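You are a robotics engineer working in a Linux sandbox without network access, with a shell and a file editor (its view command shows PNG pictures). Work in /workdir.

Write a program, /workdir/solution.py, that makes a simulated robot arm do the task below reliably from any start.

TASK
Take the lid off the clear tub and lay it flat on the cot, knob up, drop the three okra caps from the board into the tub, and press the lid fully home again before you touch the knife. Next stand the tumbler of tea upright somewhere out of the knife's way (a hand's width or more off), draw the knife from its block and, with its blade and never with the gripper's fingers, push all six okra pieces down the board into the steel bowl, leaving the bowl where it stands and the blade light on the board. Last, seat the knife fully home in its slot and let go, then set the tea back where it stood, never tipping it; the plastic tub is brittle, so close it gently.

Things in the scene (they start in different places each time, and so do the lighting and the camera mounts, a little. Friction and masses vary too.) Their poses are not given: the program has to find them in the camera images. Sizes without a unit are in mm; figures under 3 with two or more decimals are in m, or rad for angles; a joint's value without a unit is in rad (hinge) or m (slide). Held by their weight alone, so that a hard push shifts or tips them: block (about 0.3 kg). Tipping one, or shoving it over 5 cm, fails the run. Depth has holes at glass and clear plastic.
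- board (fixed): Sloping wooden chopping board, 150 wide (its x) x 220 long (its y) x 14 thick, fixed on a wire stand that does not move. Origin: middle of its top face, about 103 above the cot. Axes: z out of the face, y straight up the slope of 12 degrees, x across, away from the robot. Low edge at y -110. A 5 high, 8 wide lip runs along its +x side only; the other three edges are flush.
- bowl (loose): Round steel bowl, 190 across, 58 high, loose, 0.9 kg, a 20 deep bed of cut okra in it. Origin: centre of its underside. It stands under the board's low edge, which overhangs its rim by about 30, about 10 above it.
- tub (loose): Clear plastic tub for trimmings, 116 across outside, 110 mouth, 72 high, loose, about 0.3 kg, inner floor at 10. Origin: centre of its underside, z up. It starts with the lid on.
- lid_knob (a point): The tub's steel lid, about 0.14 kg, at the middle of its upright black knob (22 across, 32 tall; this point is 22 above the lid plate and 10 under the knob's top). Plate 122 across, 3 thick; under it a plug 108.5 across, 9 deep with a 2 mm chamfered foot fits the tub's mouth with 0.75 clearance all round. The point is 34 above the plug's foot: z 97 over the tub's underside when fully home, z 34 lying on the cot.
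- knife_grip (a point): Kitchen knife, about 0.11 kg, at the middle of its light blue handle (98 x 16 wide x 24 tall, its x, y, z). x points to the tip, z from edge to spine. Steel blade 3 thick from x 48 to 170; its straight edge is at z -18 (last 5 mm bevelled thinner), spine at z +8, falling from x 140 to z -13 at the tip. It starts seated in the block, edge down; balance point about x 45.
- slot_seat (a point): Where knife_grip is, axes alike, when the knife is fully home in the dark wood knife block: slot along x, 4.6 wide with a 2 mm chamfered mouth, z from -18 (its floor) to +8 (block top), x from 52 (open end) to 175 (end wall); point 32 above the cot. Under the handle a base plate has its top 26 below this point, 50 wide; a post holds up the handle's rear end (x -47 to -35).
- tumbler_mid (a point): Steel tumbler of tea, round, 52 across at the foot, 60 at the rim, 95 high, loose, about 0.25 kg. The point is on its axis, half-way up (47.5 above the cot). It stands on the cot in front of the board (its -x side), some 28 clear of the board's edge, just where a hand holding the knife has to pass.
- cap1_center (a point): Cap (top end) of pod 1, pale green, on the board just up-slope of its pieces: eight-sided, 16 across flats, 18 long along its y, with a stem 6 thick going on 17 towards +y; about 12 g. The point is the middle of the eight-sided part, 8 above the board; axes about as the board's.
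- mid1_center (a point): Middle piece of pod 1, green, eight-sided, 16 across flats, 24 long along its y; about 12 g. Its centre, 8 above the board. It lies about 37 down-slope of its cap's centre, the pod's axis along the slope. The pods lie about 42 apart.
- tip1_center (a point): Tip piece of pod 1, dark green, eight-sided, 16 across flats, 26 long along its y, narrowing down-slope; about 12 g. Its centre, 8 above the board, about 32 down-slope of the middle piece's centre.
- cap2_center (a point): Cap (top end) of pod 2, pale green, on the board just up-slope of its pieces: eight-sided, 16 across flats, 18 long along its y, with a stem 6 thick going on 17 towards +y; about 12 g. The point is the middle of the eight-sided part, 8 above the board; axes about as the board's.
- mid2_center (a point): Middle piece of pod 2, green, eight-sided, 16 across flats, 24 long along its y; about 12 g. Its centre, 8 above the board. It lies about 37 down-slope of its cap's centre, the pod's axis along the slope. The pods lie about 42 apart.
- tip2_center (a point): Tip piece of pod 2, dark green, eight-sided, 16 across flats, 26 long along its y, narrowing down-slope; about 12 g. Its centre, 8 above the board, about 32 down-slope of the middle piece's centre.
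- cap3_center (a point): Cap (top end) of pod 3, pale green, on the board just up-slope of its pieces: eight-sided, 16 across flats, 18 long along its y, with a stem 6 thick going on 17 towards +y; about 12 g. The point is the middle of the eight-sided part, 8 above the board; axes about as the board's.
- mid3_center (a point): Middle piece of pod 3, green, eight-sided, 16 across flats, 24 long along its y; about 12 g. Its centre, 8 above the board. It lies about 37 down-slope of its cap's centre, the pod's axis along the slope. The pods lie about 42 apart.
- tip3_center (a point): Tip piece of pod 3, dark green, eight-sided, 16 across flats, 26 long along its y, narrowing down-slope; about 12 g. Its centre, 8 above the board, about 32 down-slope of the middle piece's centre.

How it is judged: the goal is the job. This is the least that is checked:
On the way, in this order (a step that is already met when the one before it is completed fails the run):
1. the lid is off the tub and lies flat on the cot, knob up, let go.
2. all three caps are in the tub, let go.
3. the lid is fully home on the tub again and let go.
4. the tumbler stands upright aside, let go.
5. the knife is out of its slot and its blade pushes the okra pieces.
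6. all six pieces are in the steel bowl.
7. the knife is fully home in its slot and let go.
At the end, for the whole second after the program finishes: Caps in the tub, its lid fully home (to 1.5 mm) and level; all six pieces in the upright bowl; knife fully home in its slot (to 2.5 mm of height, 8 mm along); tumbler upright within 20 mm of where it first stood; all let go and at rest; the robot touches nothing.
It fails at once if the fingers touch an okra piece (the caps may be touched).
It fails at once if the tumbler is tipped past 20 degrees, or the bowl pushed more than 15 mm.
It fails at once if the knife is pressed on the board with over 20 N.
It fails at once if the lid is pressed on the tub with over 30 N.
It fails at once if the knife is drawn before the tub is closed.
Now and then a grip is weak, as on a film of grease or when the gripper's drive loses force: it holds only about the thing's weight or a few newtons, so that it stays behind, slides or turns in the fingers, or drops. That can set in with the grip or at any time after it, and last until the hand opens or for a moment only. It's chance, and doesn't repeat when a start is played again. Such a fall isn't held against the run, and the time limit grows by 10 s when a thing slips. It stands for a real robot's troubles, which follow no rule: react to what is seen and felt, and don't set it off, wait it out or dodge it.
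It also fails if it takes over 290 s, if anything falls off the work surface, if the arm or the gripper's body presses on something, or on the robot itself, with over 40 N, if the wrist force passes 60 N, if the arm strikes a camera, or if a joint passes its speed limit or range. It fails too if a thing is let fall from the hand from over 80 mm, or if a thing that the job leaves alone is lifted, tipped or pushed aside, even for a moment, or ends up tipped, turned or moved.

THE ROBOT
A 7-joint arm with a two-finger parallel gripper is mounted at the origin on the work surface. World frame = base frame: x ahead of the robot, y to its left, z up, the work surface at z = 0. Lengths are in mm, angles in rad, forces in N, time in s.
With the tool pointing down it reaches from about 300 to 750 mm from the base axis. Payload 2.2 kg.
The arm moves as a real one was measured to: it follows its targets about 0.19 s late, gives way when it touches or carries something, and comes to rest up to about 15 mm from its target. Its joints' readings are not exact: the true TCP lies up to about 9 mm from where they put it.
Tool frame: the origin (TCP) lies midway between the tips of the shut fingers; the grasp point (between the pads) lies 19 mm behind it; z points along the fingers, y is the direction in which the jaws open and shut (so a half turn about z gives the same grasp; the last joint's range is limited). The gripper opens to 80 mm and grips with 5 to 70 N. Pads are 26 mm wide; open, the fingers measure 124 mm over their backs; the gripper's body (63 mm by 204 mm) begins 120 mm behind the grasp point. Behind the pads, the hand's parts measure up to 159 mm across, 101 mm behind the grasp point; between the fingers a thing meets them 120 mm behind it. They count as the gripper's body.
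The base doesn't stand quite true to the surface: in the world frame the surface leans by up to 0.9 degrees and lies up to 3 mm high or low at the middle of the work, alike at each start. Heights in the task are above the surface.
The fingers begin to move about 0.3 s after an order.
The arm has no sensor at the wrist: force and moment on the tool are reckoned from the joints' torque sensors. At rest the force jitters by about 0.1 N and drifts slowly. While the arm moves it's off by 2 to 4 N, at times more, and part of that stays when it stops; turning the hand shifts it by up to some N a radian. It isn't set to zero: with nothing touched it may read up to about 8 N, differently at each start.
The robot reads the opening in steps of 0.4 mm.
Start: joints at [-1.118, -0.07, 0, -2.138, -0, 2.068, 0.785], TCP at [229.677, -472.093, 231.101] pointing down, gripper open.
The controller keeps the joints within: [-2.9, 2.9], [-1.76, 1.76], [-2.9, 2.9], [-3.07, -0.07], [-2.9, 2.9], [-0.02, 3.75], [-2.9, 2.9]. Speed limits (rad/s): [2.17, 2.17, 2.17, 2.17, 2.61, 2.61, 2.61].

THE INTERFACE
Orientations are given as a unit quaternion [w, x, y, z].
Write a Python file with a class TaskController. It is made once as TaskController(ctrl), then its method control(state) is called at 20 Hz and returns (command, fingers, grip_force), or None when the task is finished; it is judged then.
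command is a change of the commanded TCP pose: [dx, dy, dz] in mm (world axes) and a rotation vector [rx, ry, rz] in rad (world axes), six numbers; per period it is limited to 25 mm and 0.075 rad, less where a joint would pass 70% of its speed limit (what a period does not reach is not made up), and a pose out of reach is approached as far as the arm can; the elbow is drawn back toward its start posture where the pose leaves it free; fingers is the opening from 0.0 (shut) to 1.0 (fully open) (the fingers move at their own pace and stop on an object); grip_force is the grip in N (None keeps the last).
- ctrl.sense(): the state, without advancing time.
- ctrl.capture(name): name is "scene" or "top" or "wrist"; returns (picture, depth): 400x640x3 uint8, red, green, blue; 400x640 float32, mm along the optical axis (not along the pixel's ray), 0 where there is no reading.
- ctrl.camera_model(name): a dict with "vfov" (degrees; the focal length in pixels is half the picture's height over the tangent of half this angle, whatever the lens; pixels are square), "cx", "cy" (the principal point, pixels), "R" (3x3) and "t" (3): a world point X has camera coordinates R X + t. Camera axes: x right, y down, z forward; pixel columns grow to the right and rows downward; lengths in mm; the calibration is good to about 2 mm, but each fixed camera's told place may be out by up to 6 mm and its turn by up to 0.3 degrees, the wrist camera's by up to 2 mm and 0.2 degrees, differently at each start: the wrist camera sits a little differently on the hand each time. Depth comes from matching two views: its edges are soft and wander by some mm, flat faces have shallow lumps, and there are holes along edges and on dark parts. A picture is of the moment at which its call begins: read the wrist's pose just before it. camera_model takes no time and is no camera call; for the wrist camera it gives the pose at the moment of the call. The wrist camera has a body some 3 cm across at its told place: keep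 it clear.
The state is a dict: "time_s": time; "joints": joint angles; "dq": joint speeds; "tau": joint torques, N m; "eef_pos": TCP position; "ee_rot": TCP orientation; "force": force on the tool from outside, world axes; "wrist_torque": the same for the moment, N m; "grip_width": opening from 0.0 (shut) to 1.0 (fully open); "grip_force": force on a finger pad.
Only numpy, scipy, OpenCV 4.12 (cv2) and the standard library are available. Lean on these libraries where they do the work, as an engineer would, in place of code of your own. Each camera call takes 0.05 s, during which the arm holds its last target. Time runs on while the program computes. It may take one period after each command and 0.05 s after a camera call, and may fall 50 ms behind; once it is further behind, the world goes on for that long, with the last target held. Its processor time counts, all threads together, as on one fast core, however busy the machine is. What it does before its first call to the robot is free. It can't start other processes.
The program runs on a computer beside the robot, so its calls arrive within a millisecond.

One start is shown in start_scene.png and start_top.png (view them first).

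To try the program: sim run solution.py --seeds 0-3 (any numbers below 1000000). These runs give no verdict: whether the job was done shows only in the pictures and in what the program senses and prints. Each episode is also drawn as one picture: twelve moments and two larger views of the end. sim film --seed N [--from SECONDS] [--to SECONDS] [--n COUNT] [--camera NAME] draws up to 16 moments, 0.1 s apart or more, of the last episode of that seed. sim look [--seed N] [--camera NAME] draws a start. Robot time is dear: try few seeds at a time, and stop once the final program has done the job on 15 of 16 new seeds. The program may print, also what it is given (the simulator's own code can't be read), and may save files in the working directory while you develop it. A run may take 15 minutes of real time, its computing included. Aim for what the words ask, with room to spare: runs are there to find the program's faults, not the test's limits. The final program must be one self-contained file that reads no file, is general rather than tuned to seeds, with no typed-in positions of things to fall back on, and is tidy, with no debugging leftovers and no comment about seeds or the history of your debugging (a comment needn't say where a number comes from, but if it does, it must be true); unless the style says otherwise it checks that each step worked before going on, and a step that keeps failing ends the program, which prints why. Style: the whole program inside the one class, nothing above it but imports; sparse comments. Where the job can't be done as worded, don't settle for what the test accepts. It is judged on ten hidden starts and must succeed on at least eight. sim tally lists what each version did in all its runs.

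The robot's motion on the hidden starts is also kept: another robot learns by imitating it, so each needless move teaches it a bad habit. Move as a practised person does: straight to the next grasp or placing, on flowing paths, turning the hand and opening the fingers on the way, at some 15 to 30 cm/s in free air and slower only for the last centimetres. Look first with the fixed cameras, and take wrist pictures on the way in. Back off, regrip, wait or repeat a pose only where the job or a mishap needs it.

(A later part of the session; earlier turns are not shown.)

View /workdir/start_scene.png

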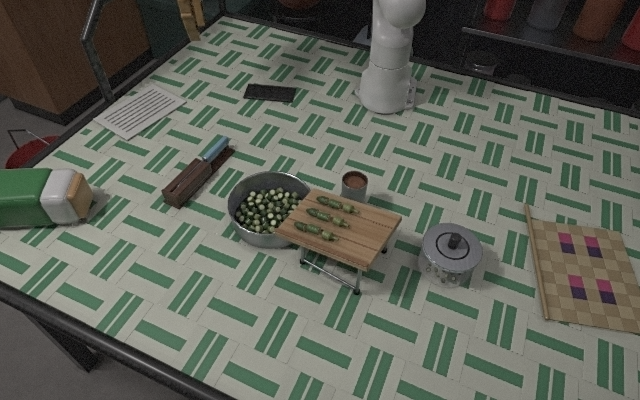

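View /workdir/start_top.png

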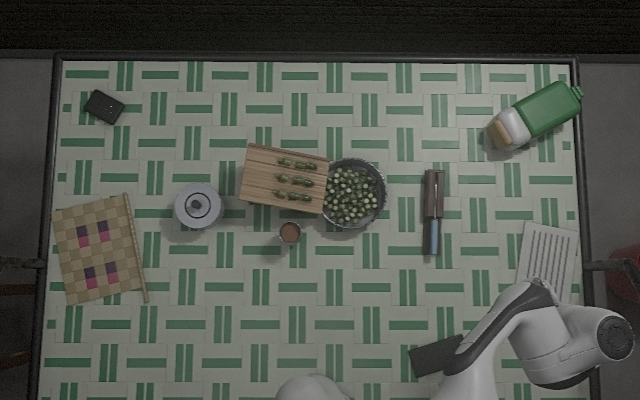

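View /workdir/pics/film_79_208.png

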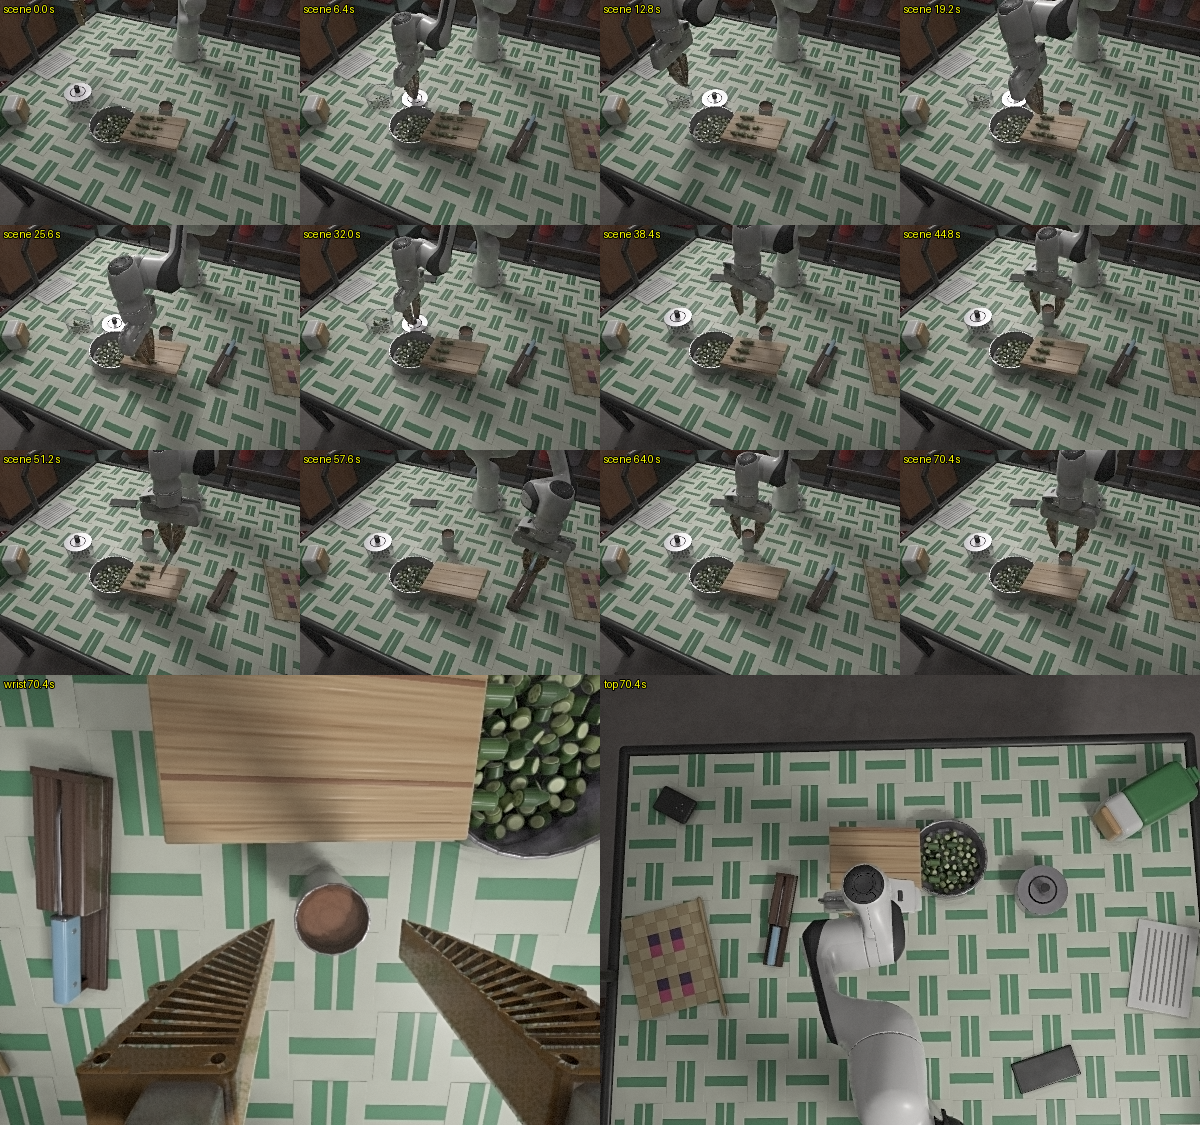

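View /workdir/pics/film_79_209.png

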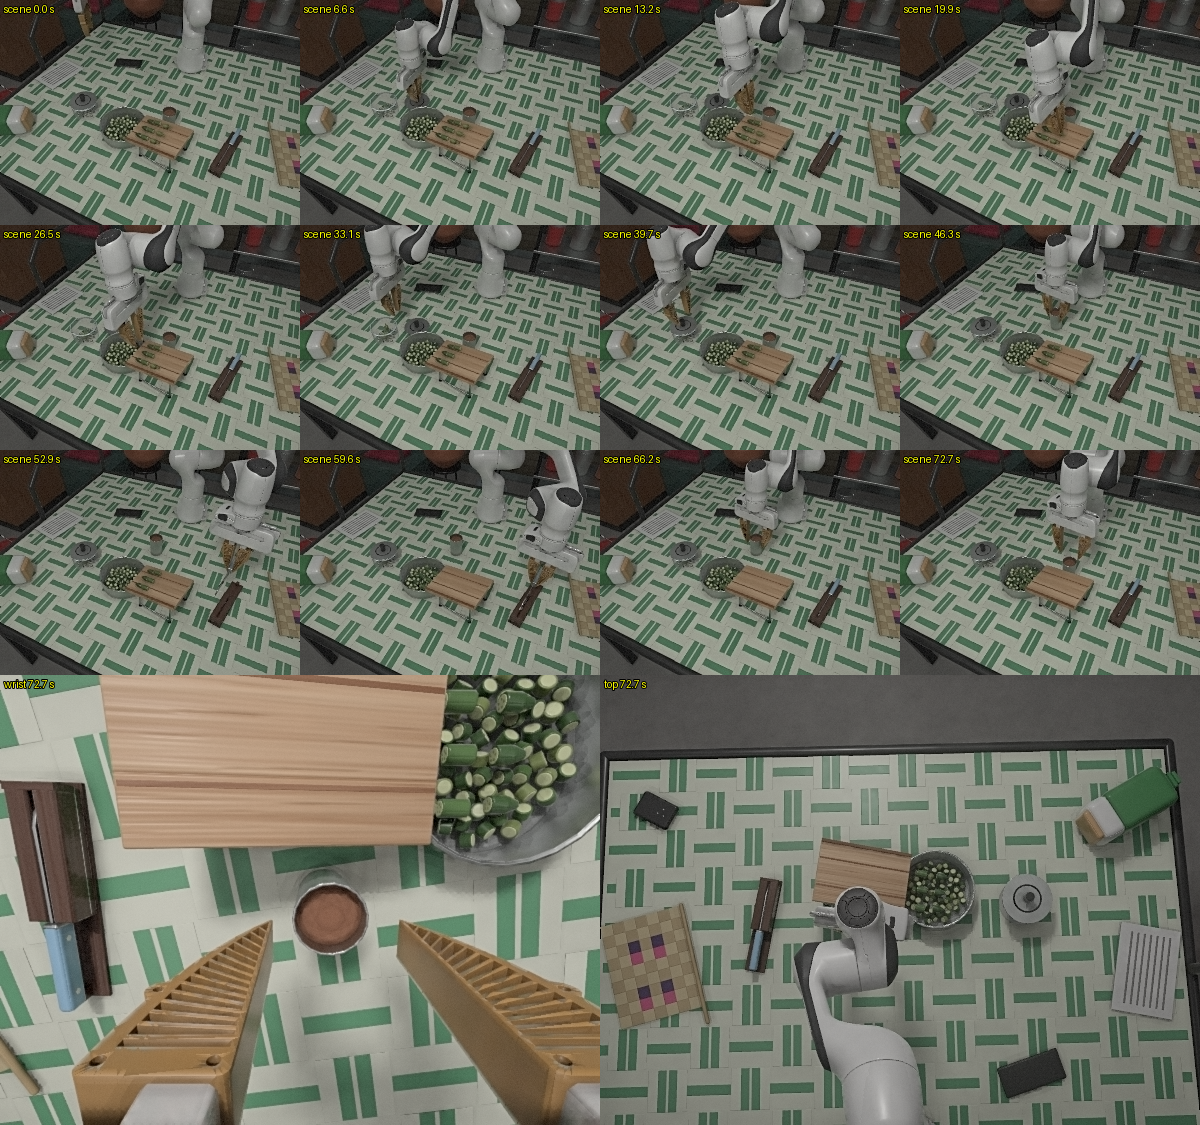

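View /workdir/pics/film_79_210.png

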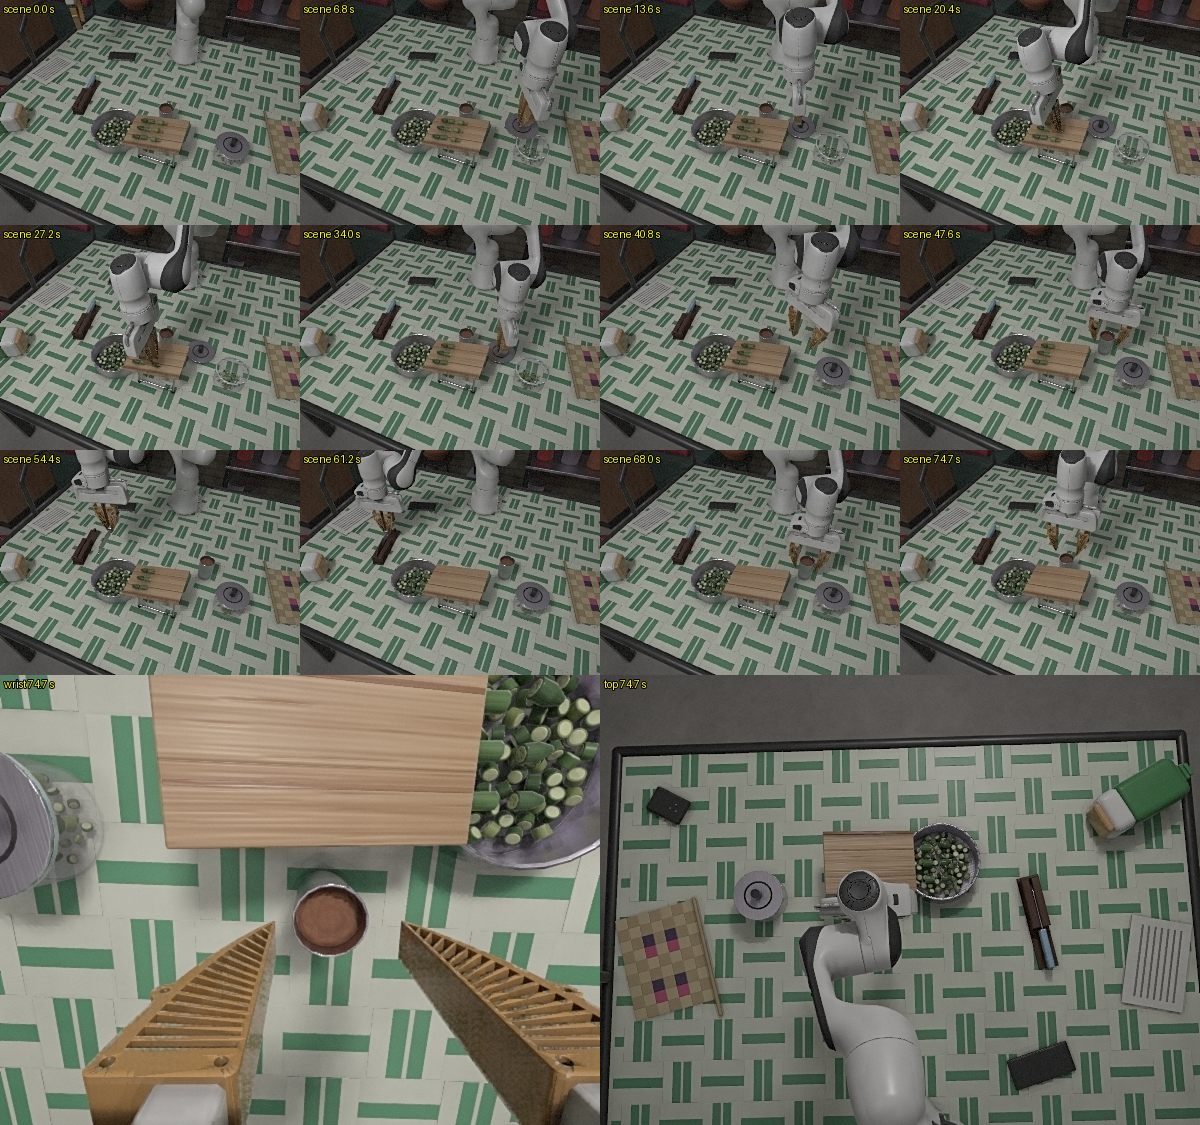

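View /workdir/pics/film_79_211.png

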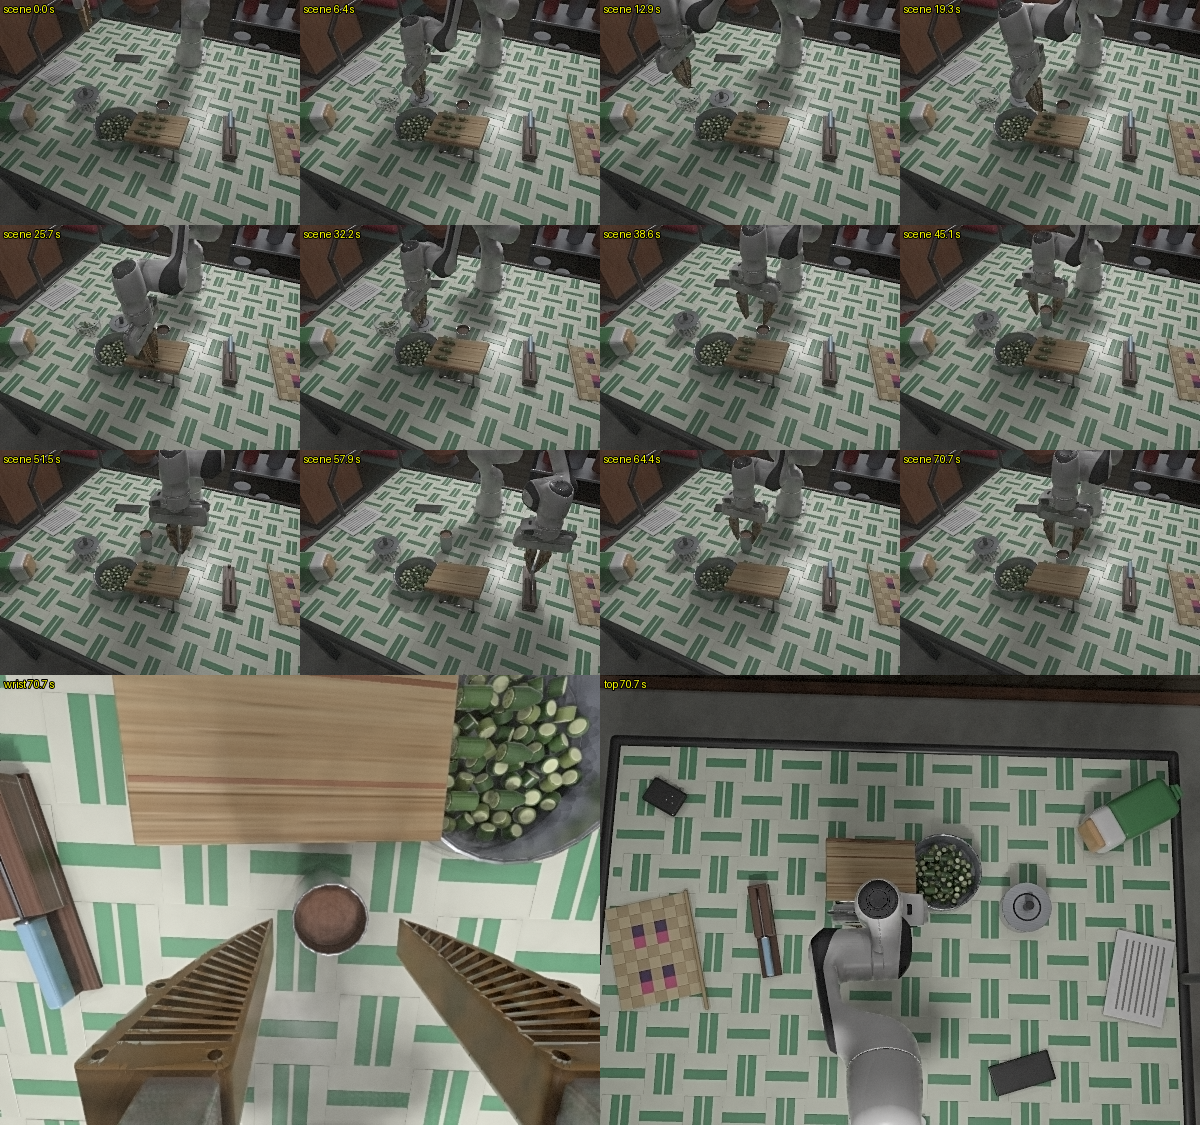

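```bash
cd /workdir && sim run solution.py --seeds 212-215; sim tally | tail -1; md5sum solution.py; sim film --seed 210 --from 31 --to 40 --n 16 --camera wrist
```

```text
seed 212: ran (72.18 s, 0.07 s of it while the program computed)
  peaks (forces smoothed over 0.04 s; joint_speed as a share of its limit): {'wrist_N': 6.31, 'joint_speed': 0.54}
seed 213: ran (70.94 s, 0.14 s of it while the program computed)
  peaks (forces smoothed over 0.04 s; joint_speed as a share of its limit): {'wrist_N': 6.42, 'joint_speed': 0.57}
seed 214: ran (79.73 s, 0.07 s of it while the program computed)
  peaks (forces smoothed over 0.04 s; joint_speed as a share of its limit): {'wrist_N': 6.03, 'joint_speed': 0.51}
  printed:
    close_tub: it slipped out of the fingers; trying again
seed 215: ran (71.27 s, 0.12 s of it while the program computed)
  peaks (forces smoothed over 0.04 s; joint_speed as a share of its limit): {'wrist_N': 8.25, 'joint_speed': 0.36}
seed 212 drawn, picture: /workdir/pics/film_83_212.png
seed 213 drawn, picture: /workdir/pics/film_83_213.png
seed 214 drawn, picture: /workdir/pics/film_83_214.png
seed 215 drawn, picture: /workdir/pics/film_83_215.png
4 run
version 33, solution.py as it stands: 16 runs, on seeds 200-215; peak wrist force 9 N, highest fall 32 mm, largest shift of a thing to be left alone 1 mm
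446f9d1e7eddf7d6918b9781a8d6c545  solution.py
picture: /workdir/pics/part_1_210.png
```

View /workdir/pics/film_83_212.png

View /workdir/pics/film_83_213.png

View /workdir/pics/film_83_214.png

View /workdir/pics/film_83_215.png

View /workdir/pics/part_1_210.png

```bash
cd /workdir && sim film --seed 214 --from 30 --to 46 --n 16 --camera wrist
```

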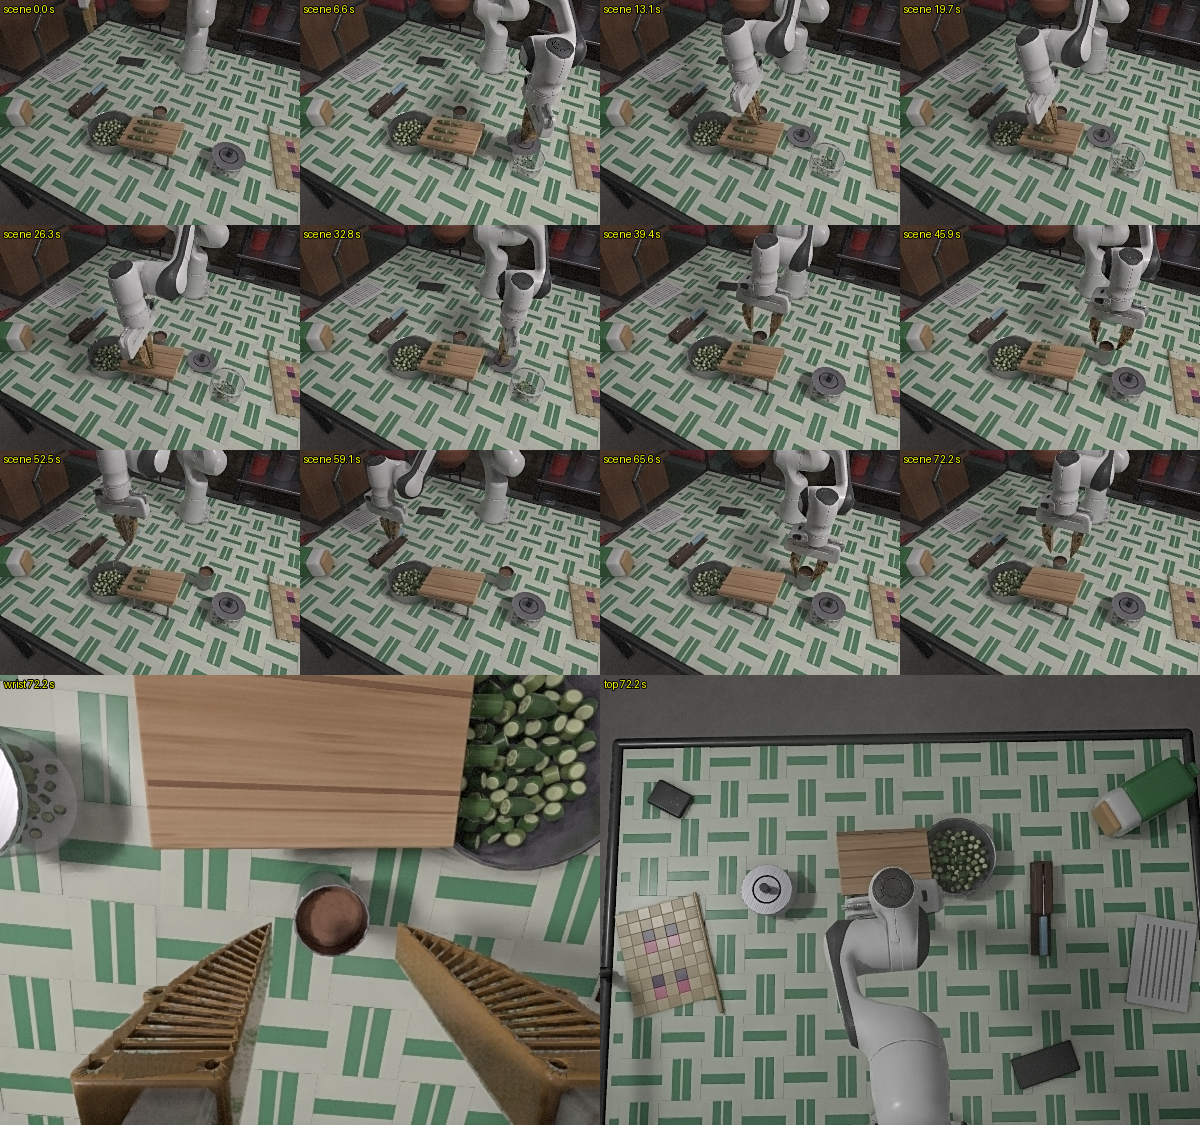

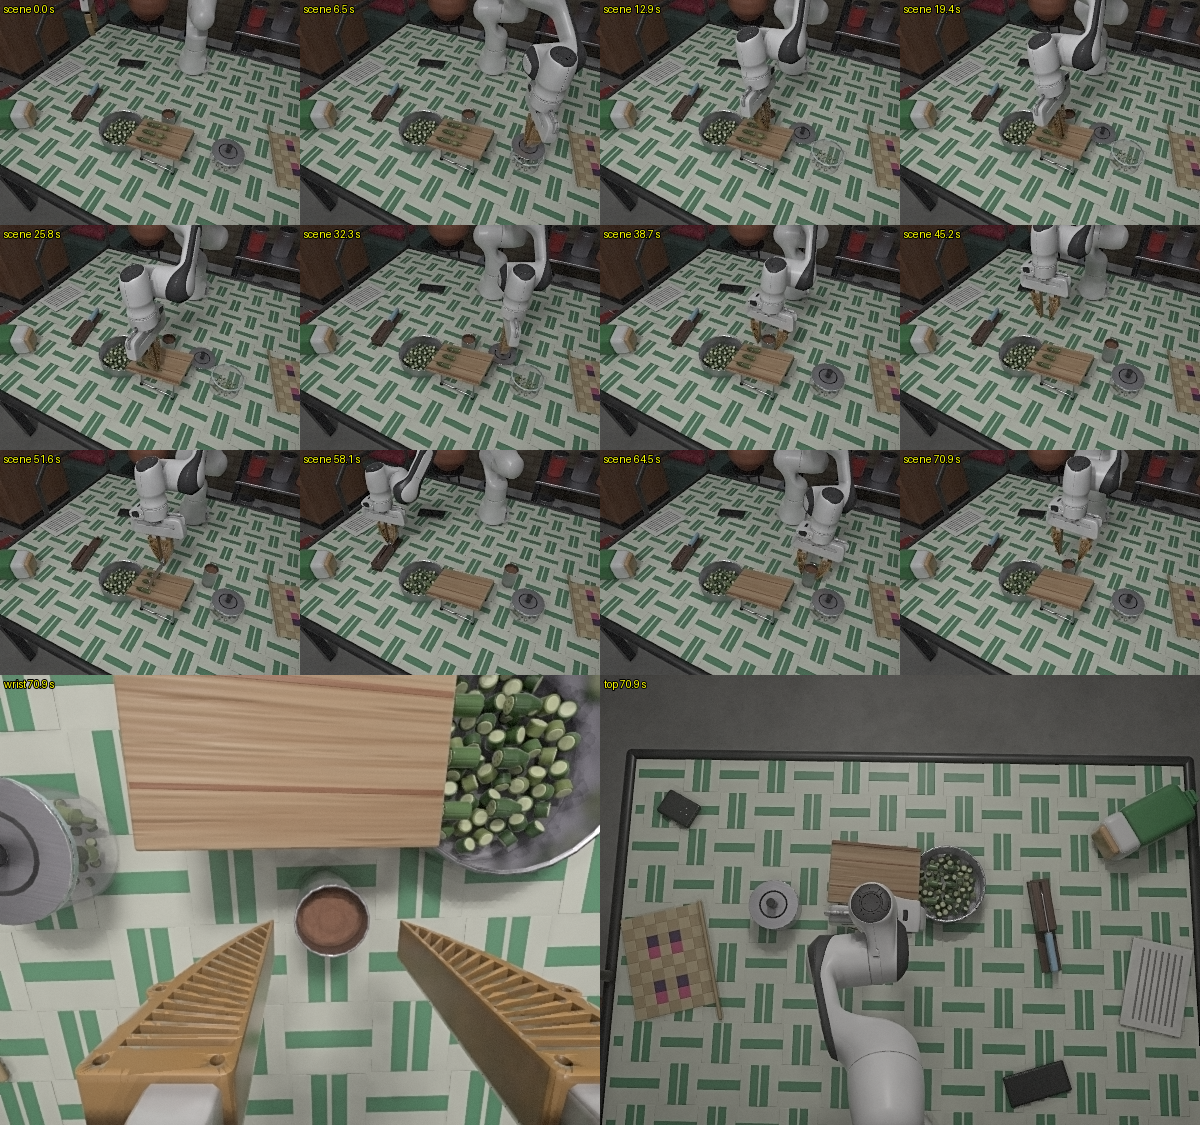

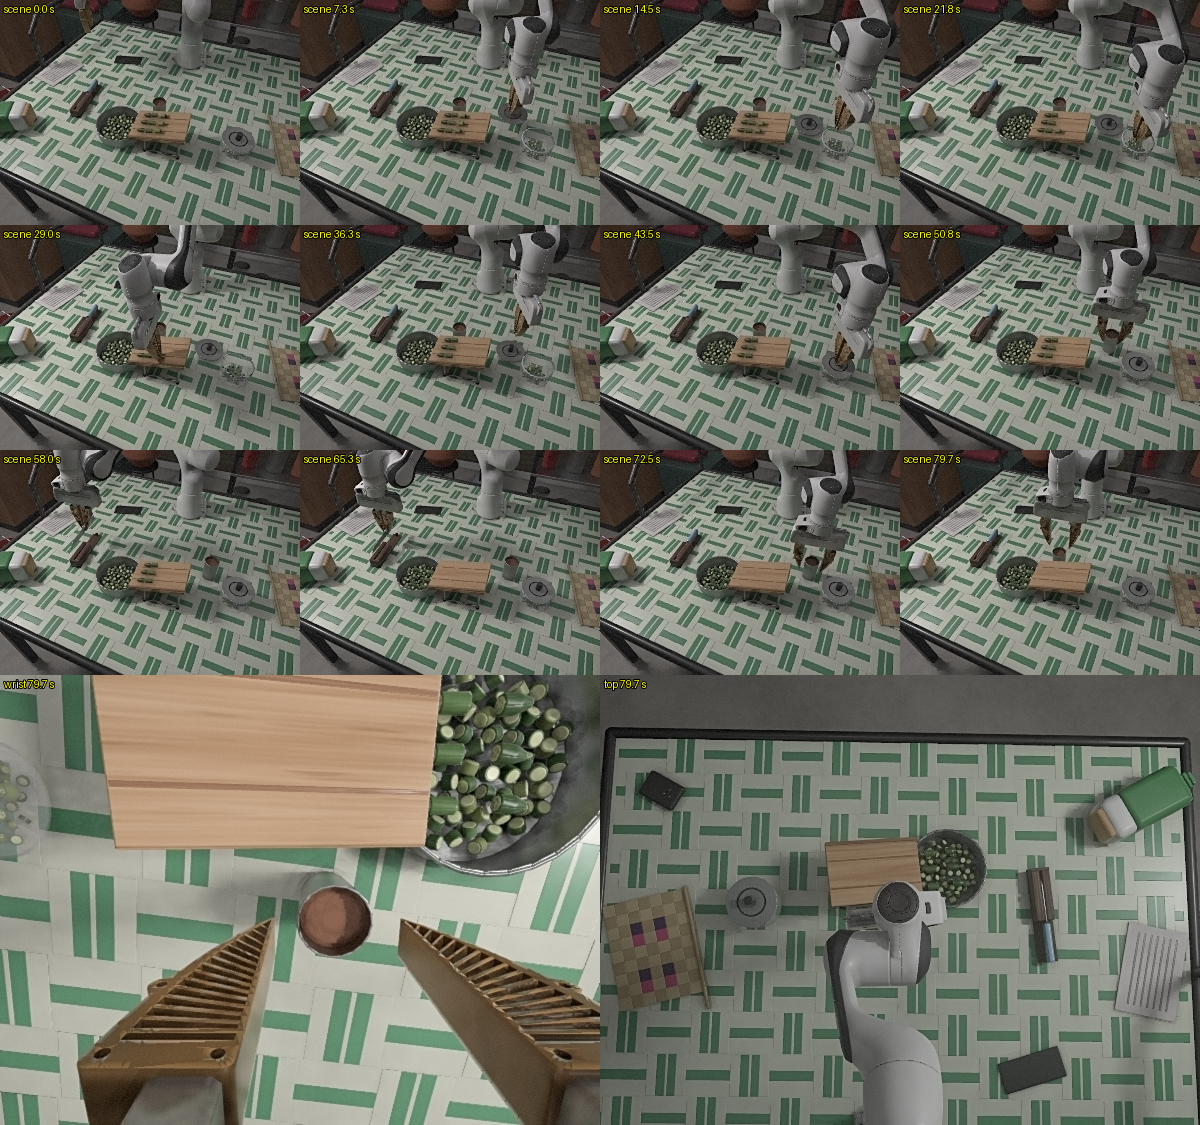

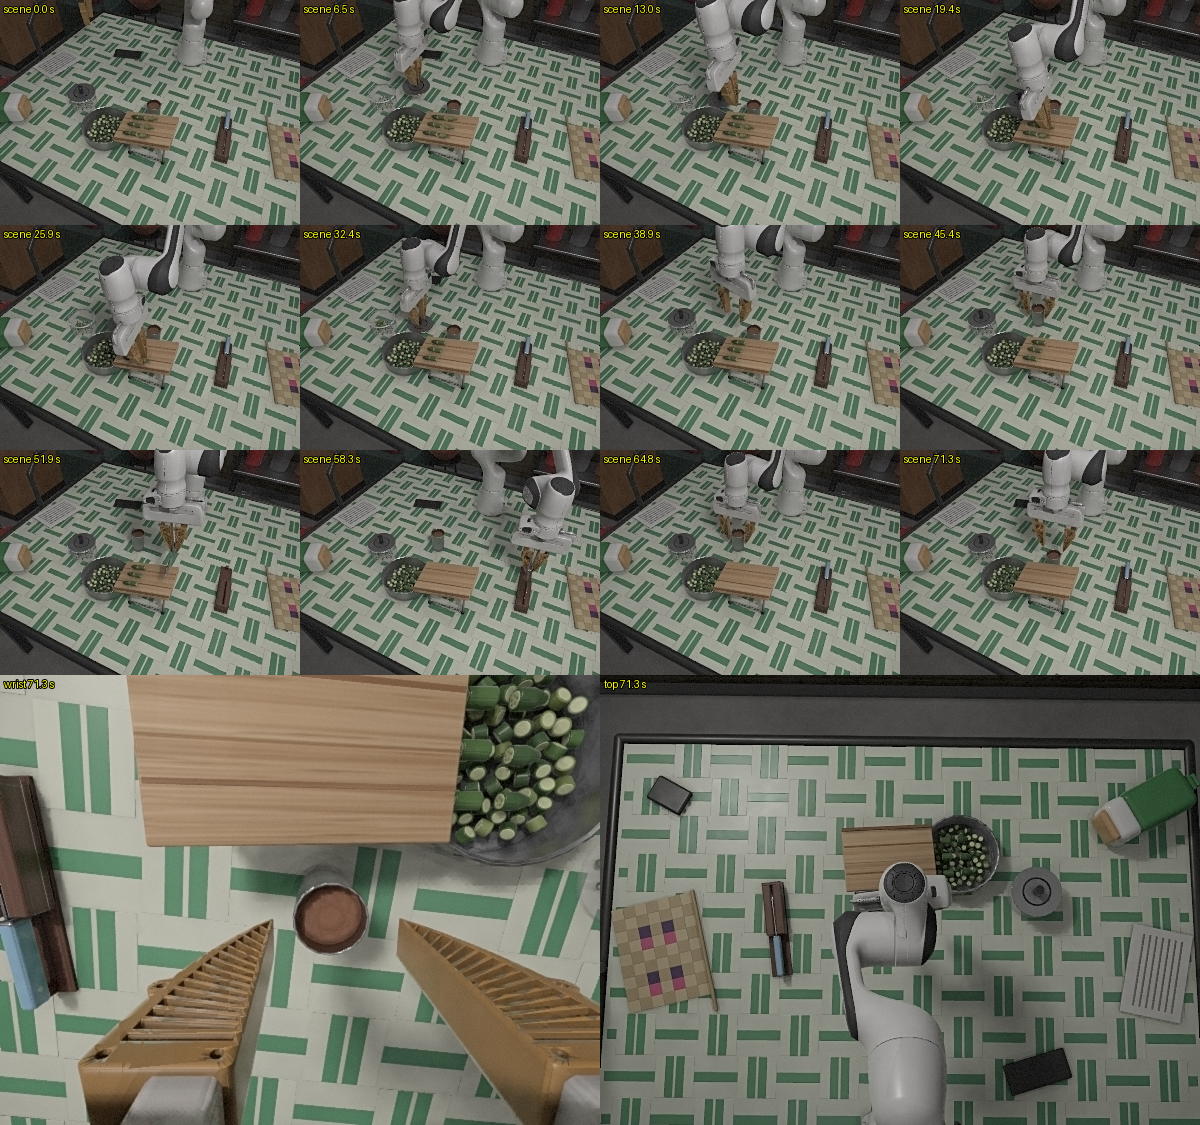

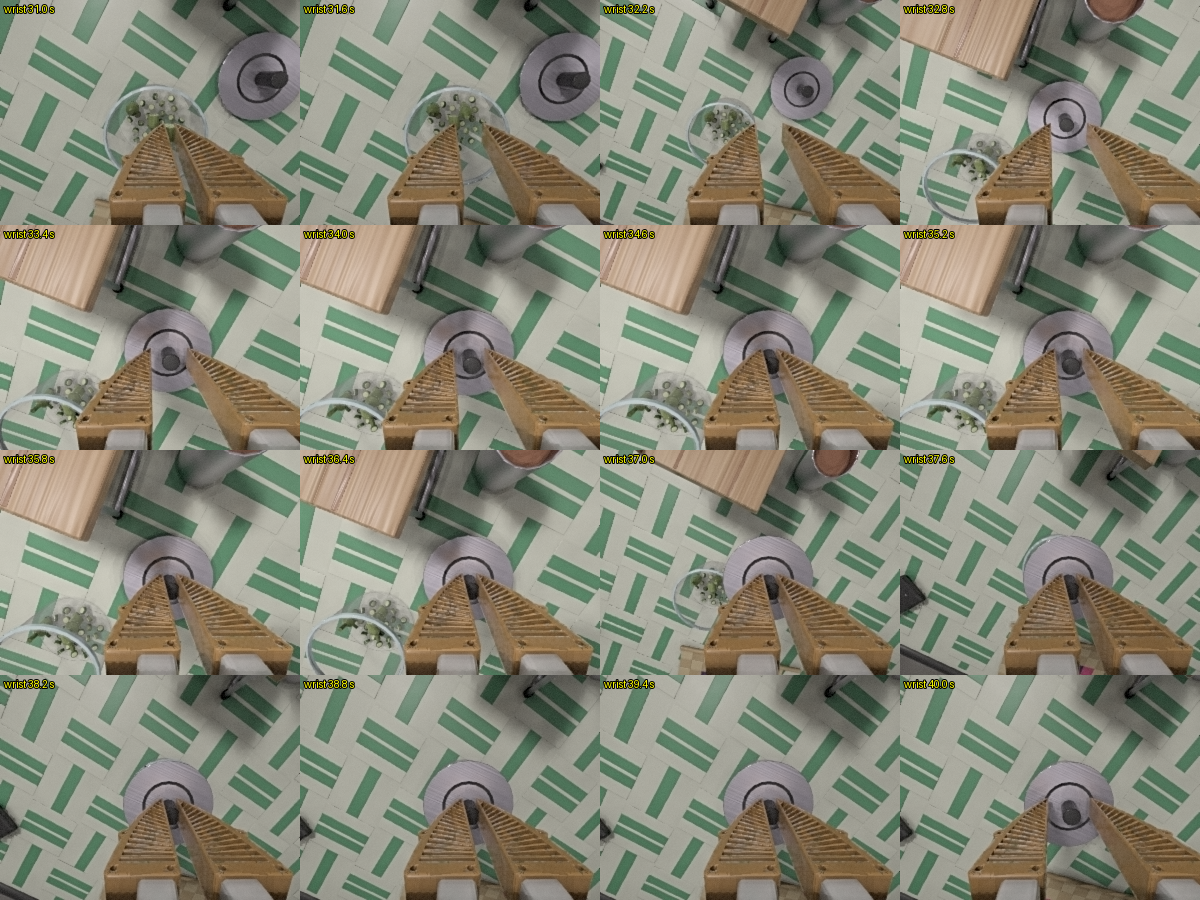

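```text
picture: /workdir/pics/part_2_214.png
```

View /workdir/pics/part_2_214.png

```bash
cd /workdir && grep -nE "open\(|seed|pickle|import " solution.py; wc -l solution.py; md5sum solution.py
```

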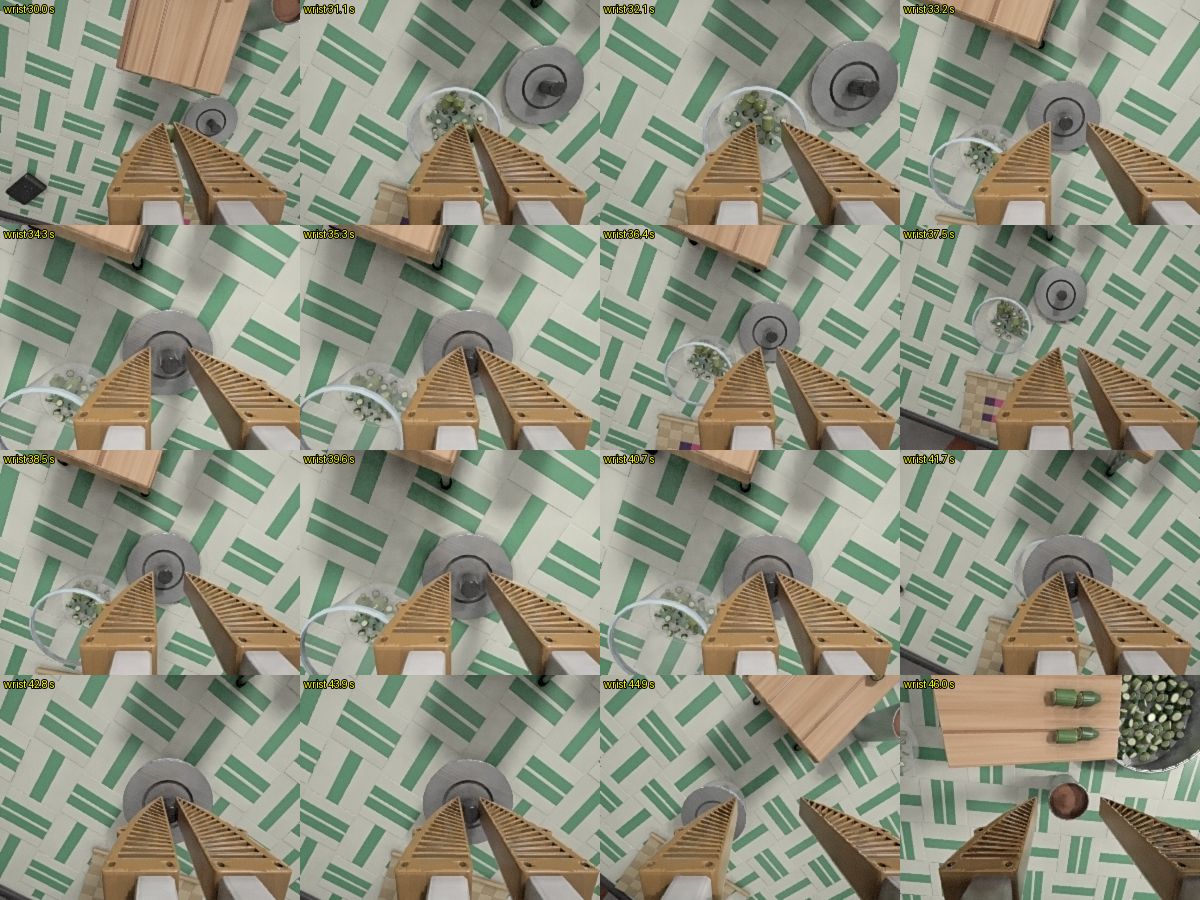

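```text
1:from collections import deque
2:from contextlib import suppress
3:from itertools import count, product
4:from types import SimpleNamespace
6:import cv2
7:import numpy as np
8:from scipy import ndimage, signal
9:from scipy.spatial import KDTree
10:from scipy.spatial.transform import Rotation
1189 solution.py
446f9d1e7eddf7d6918b9781a8d6c545  solution.py
```

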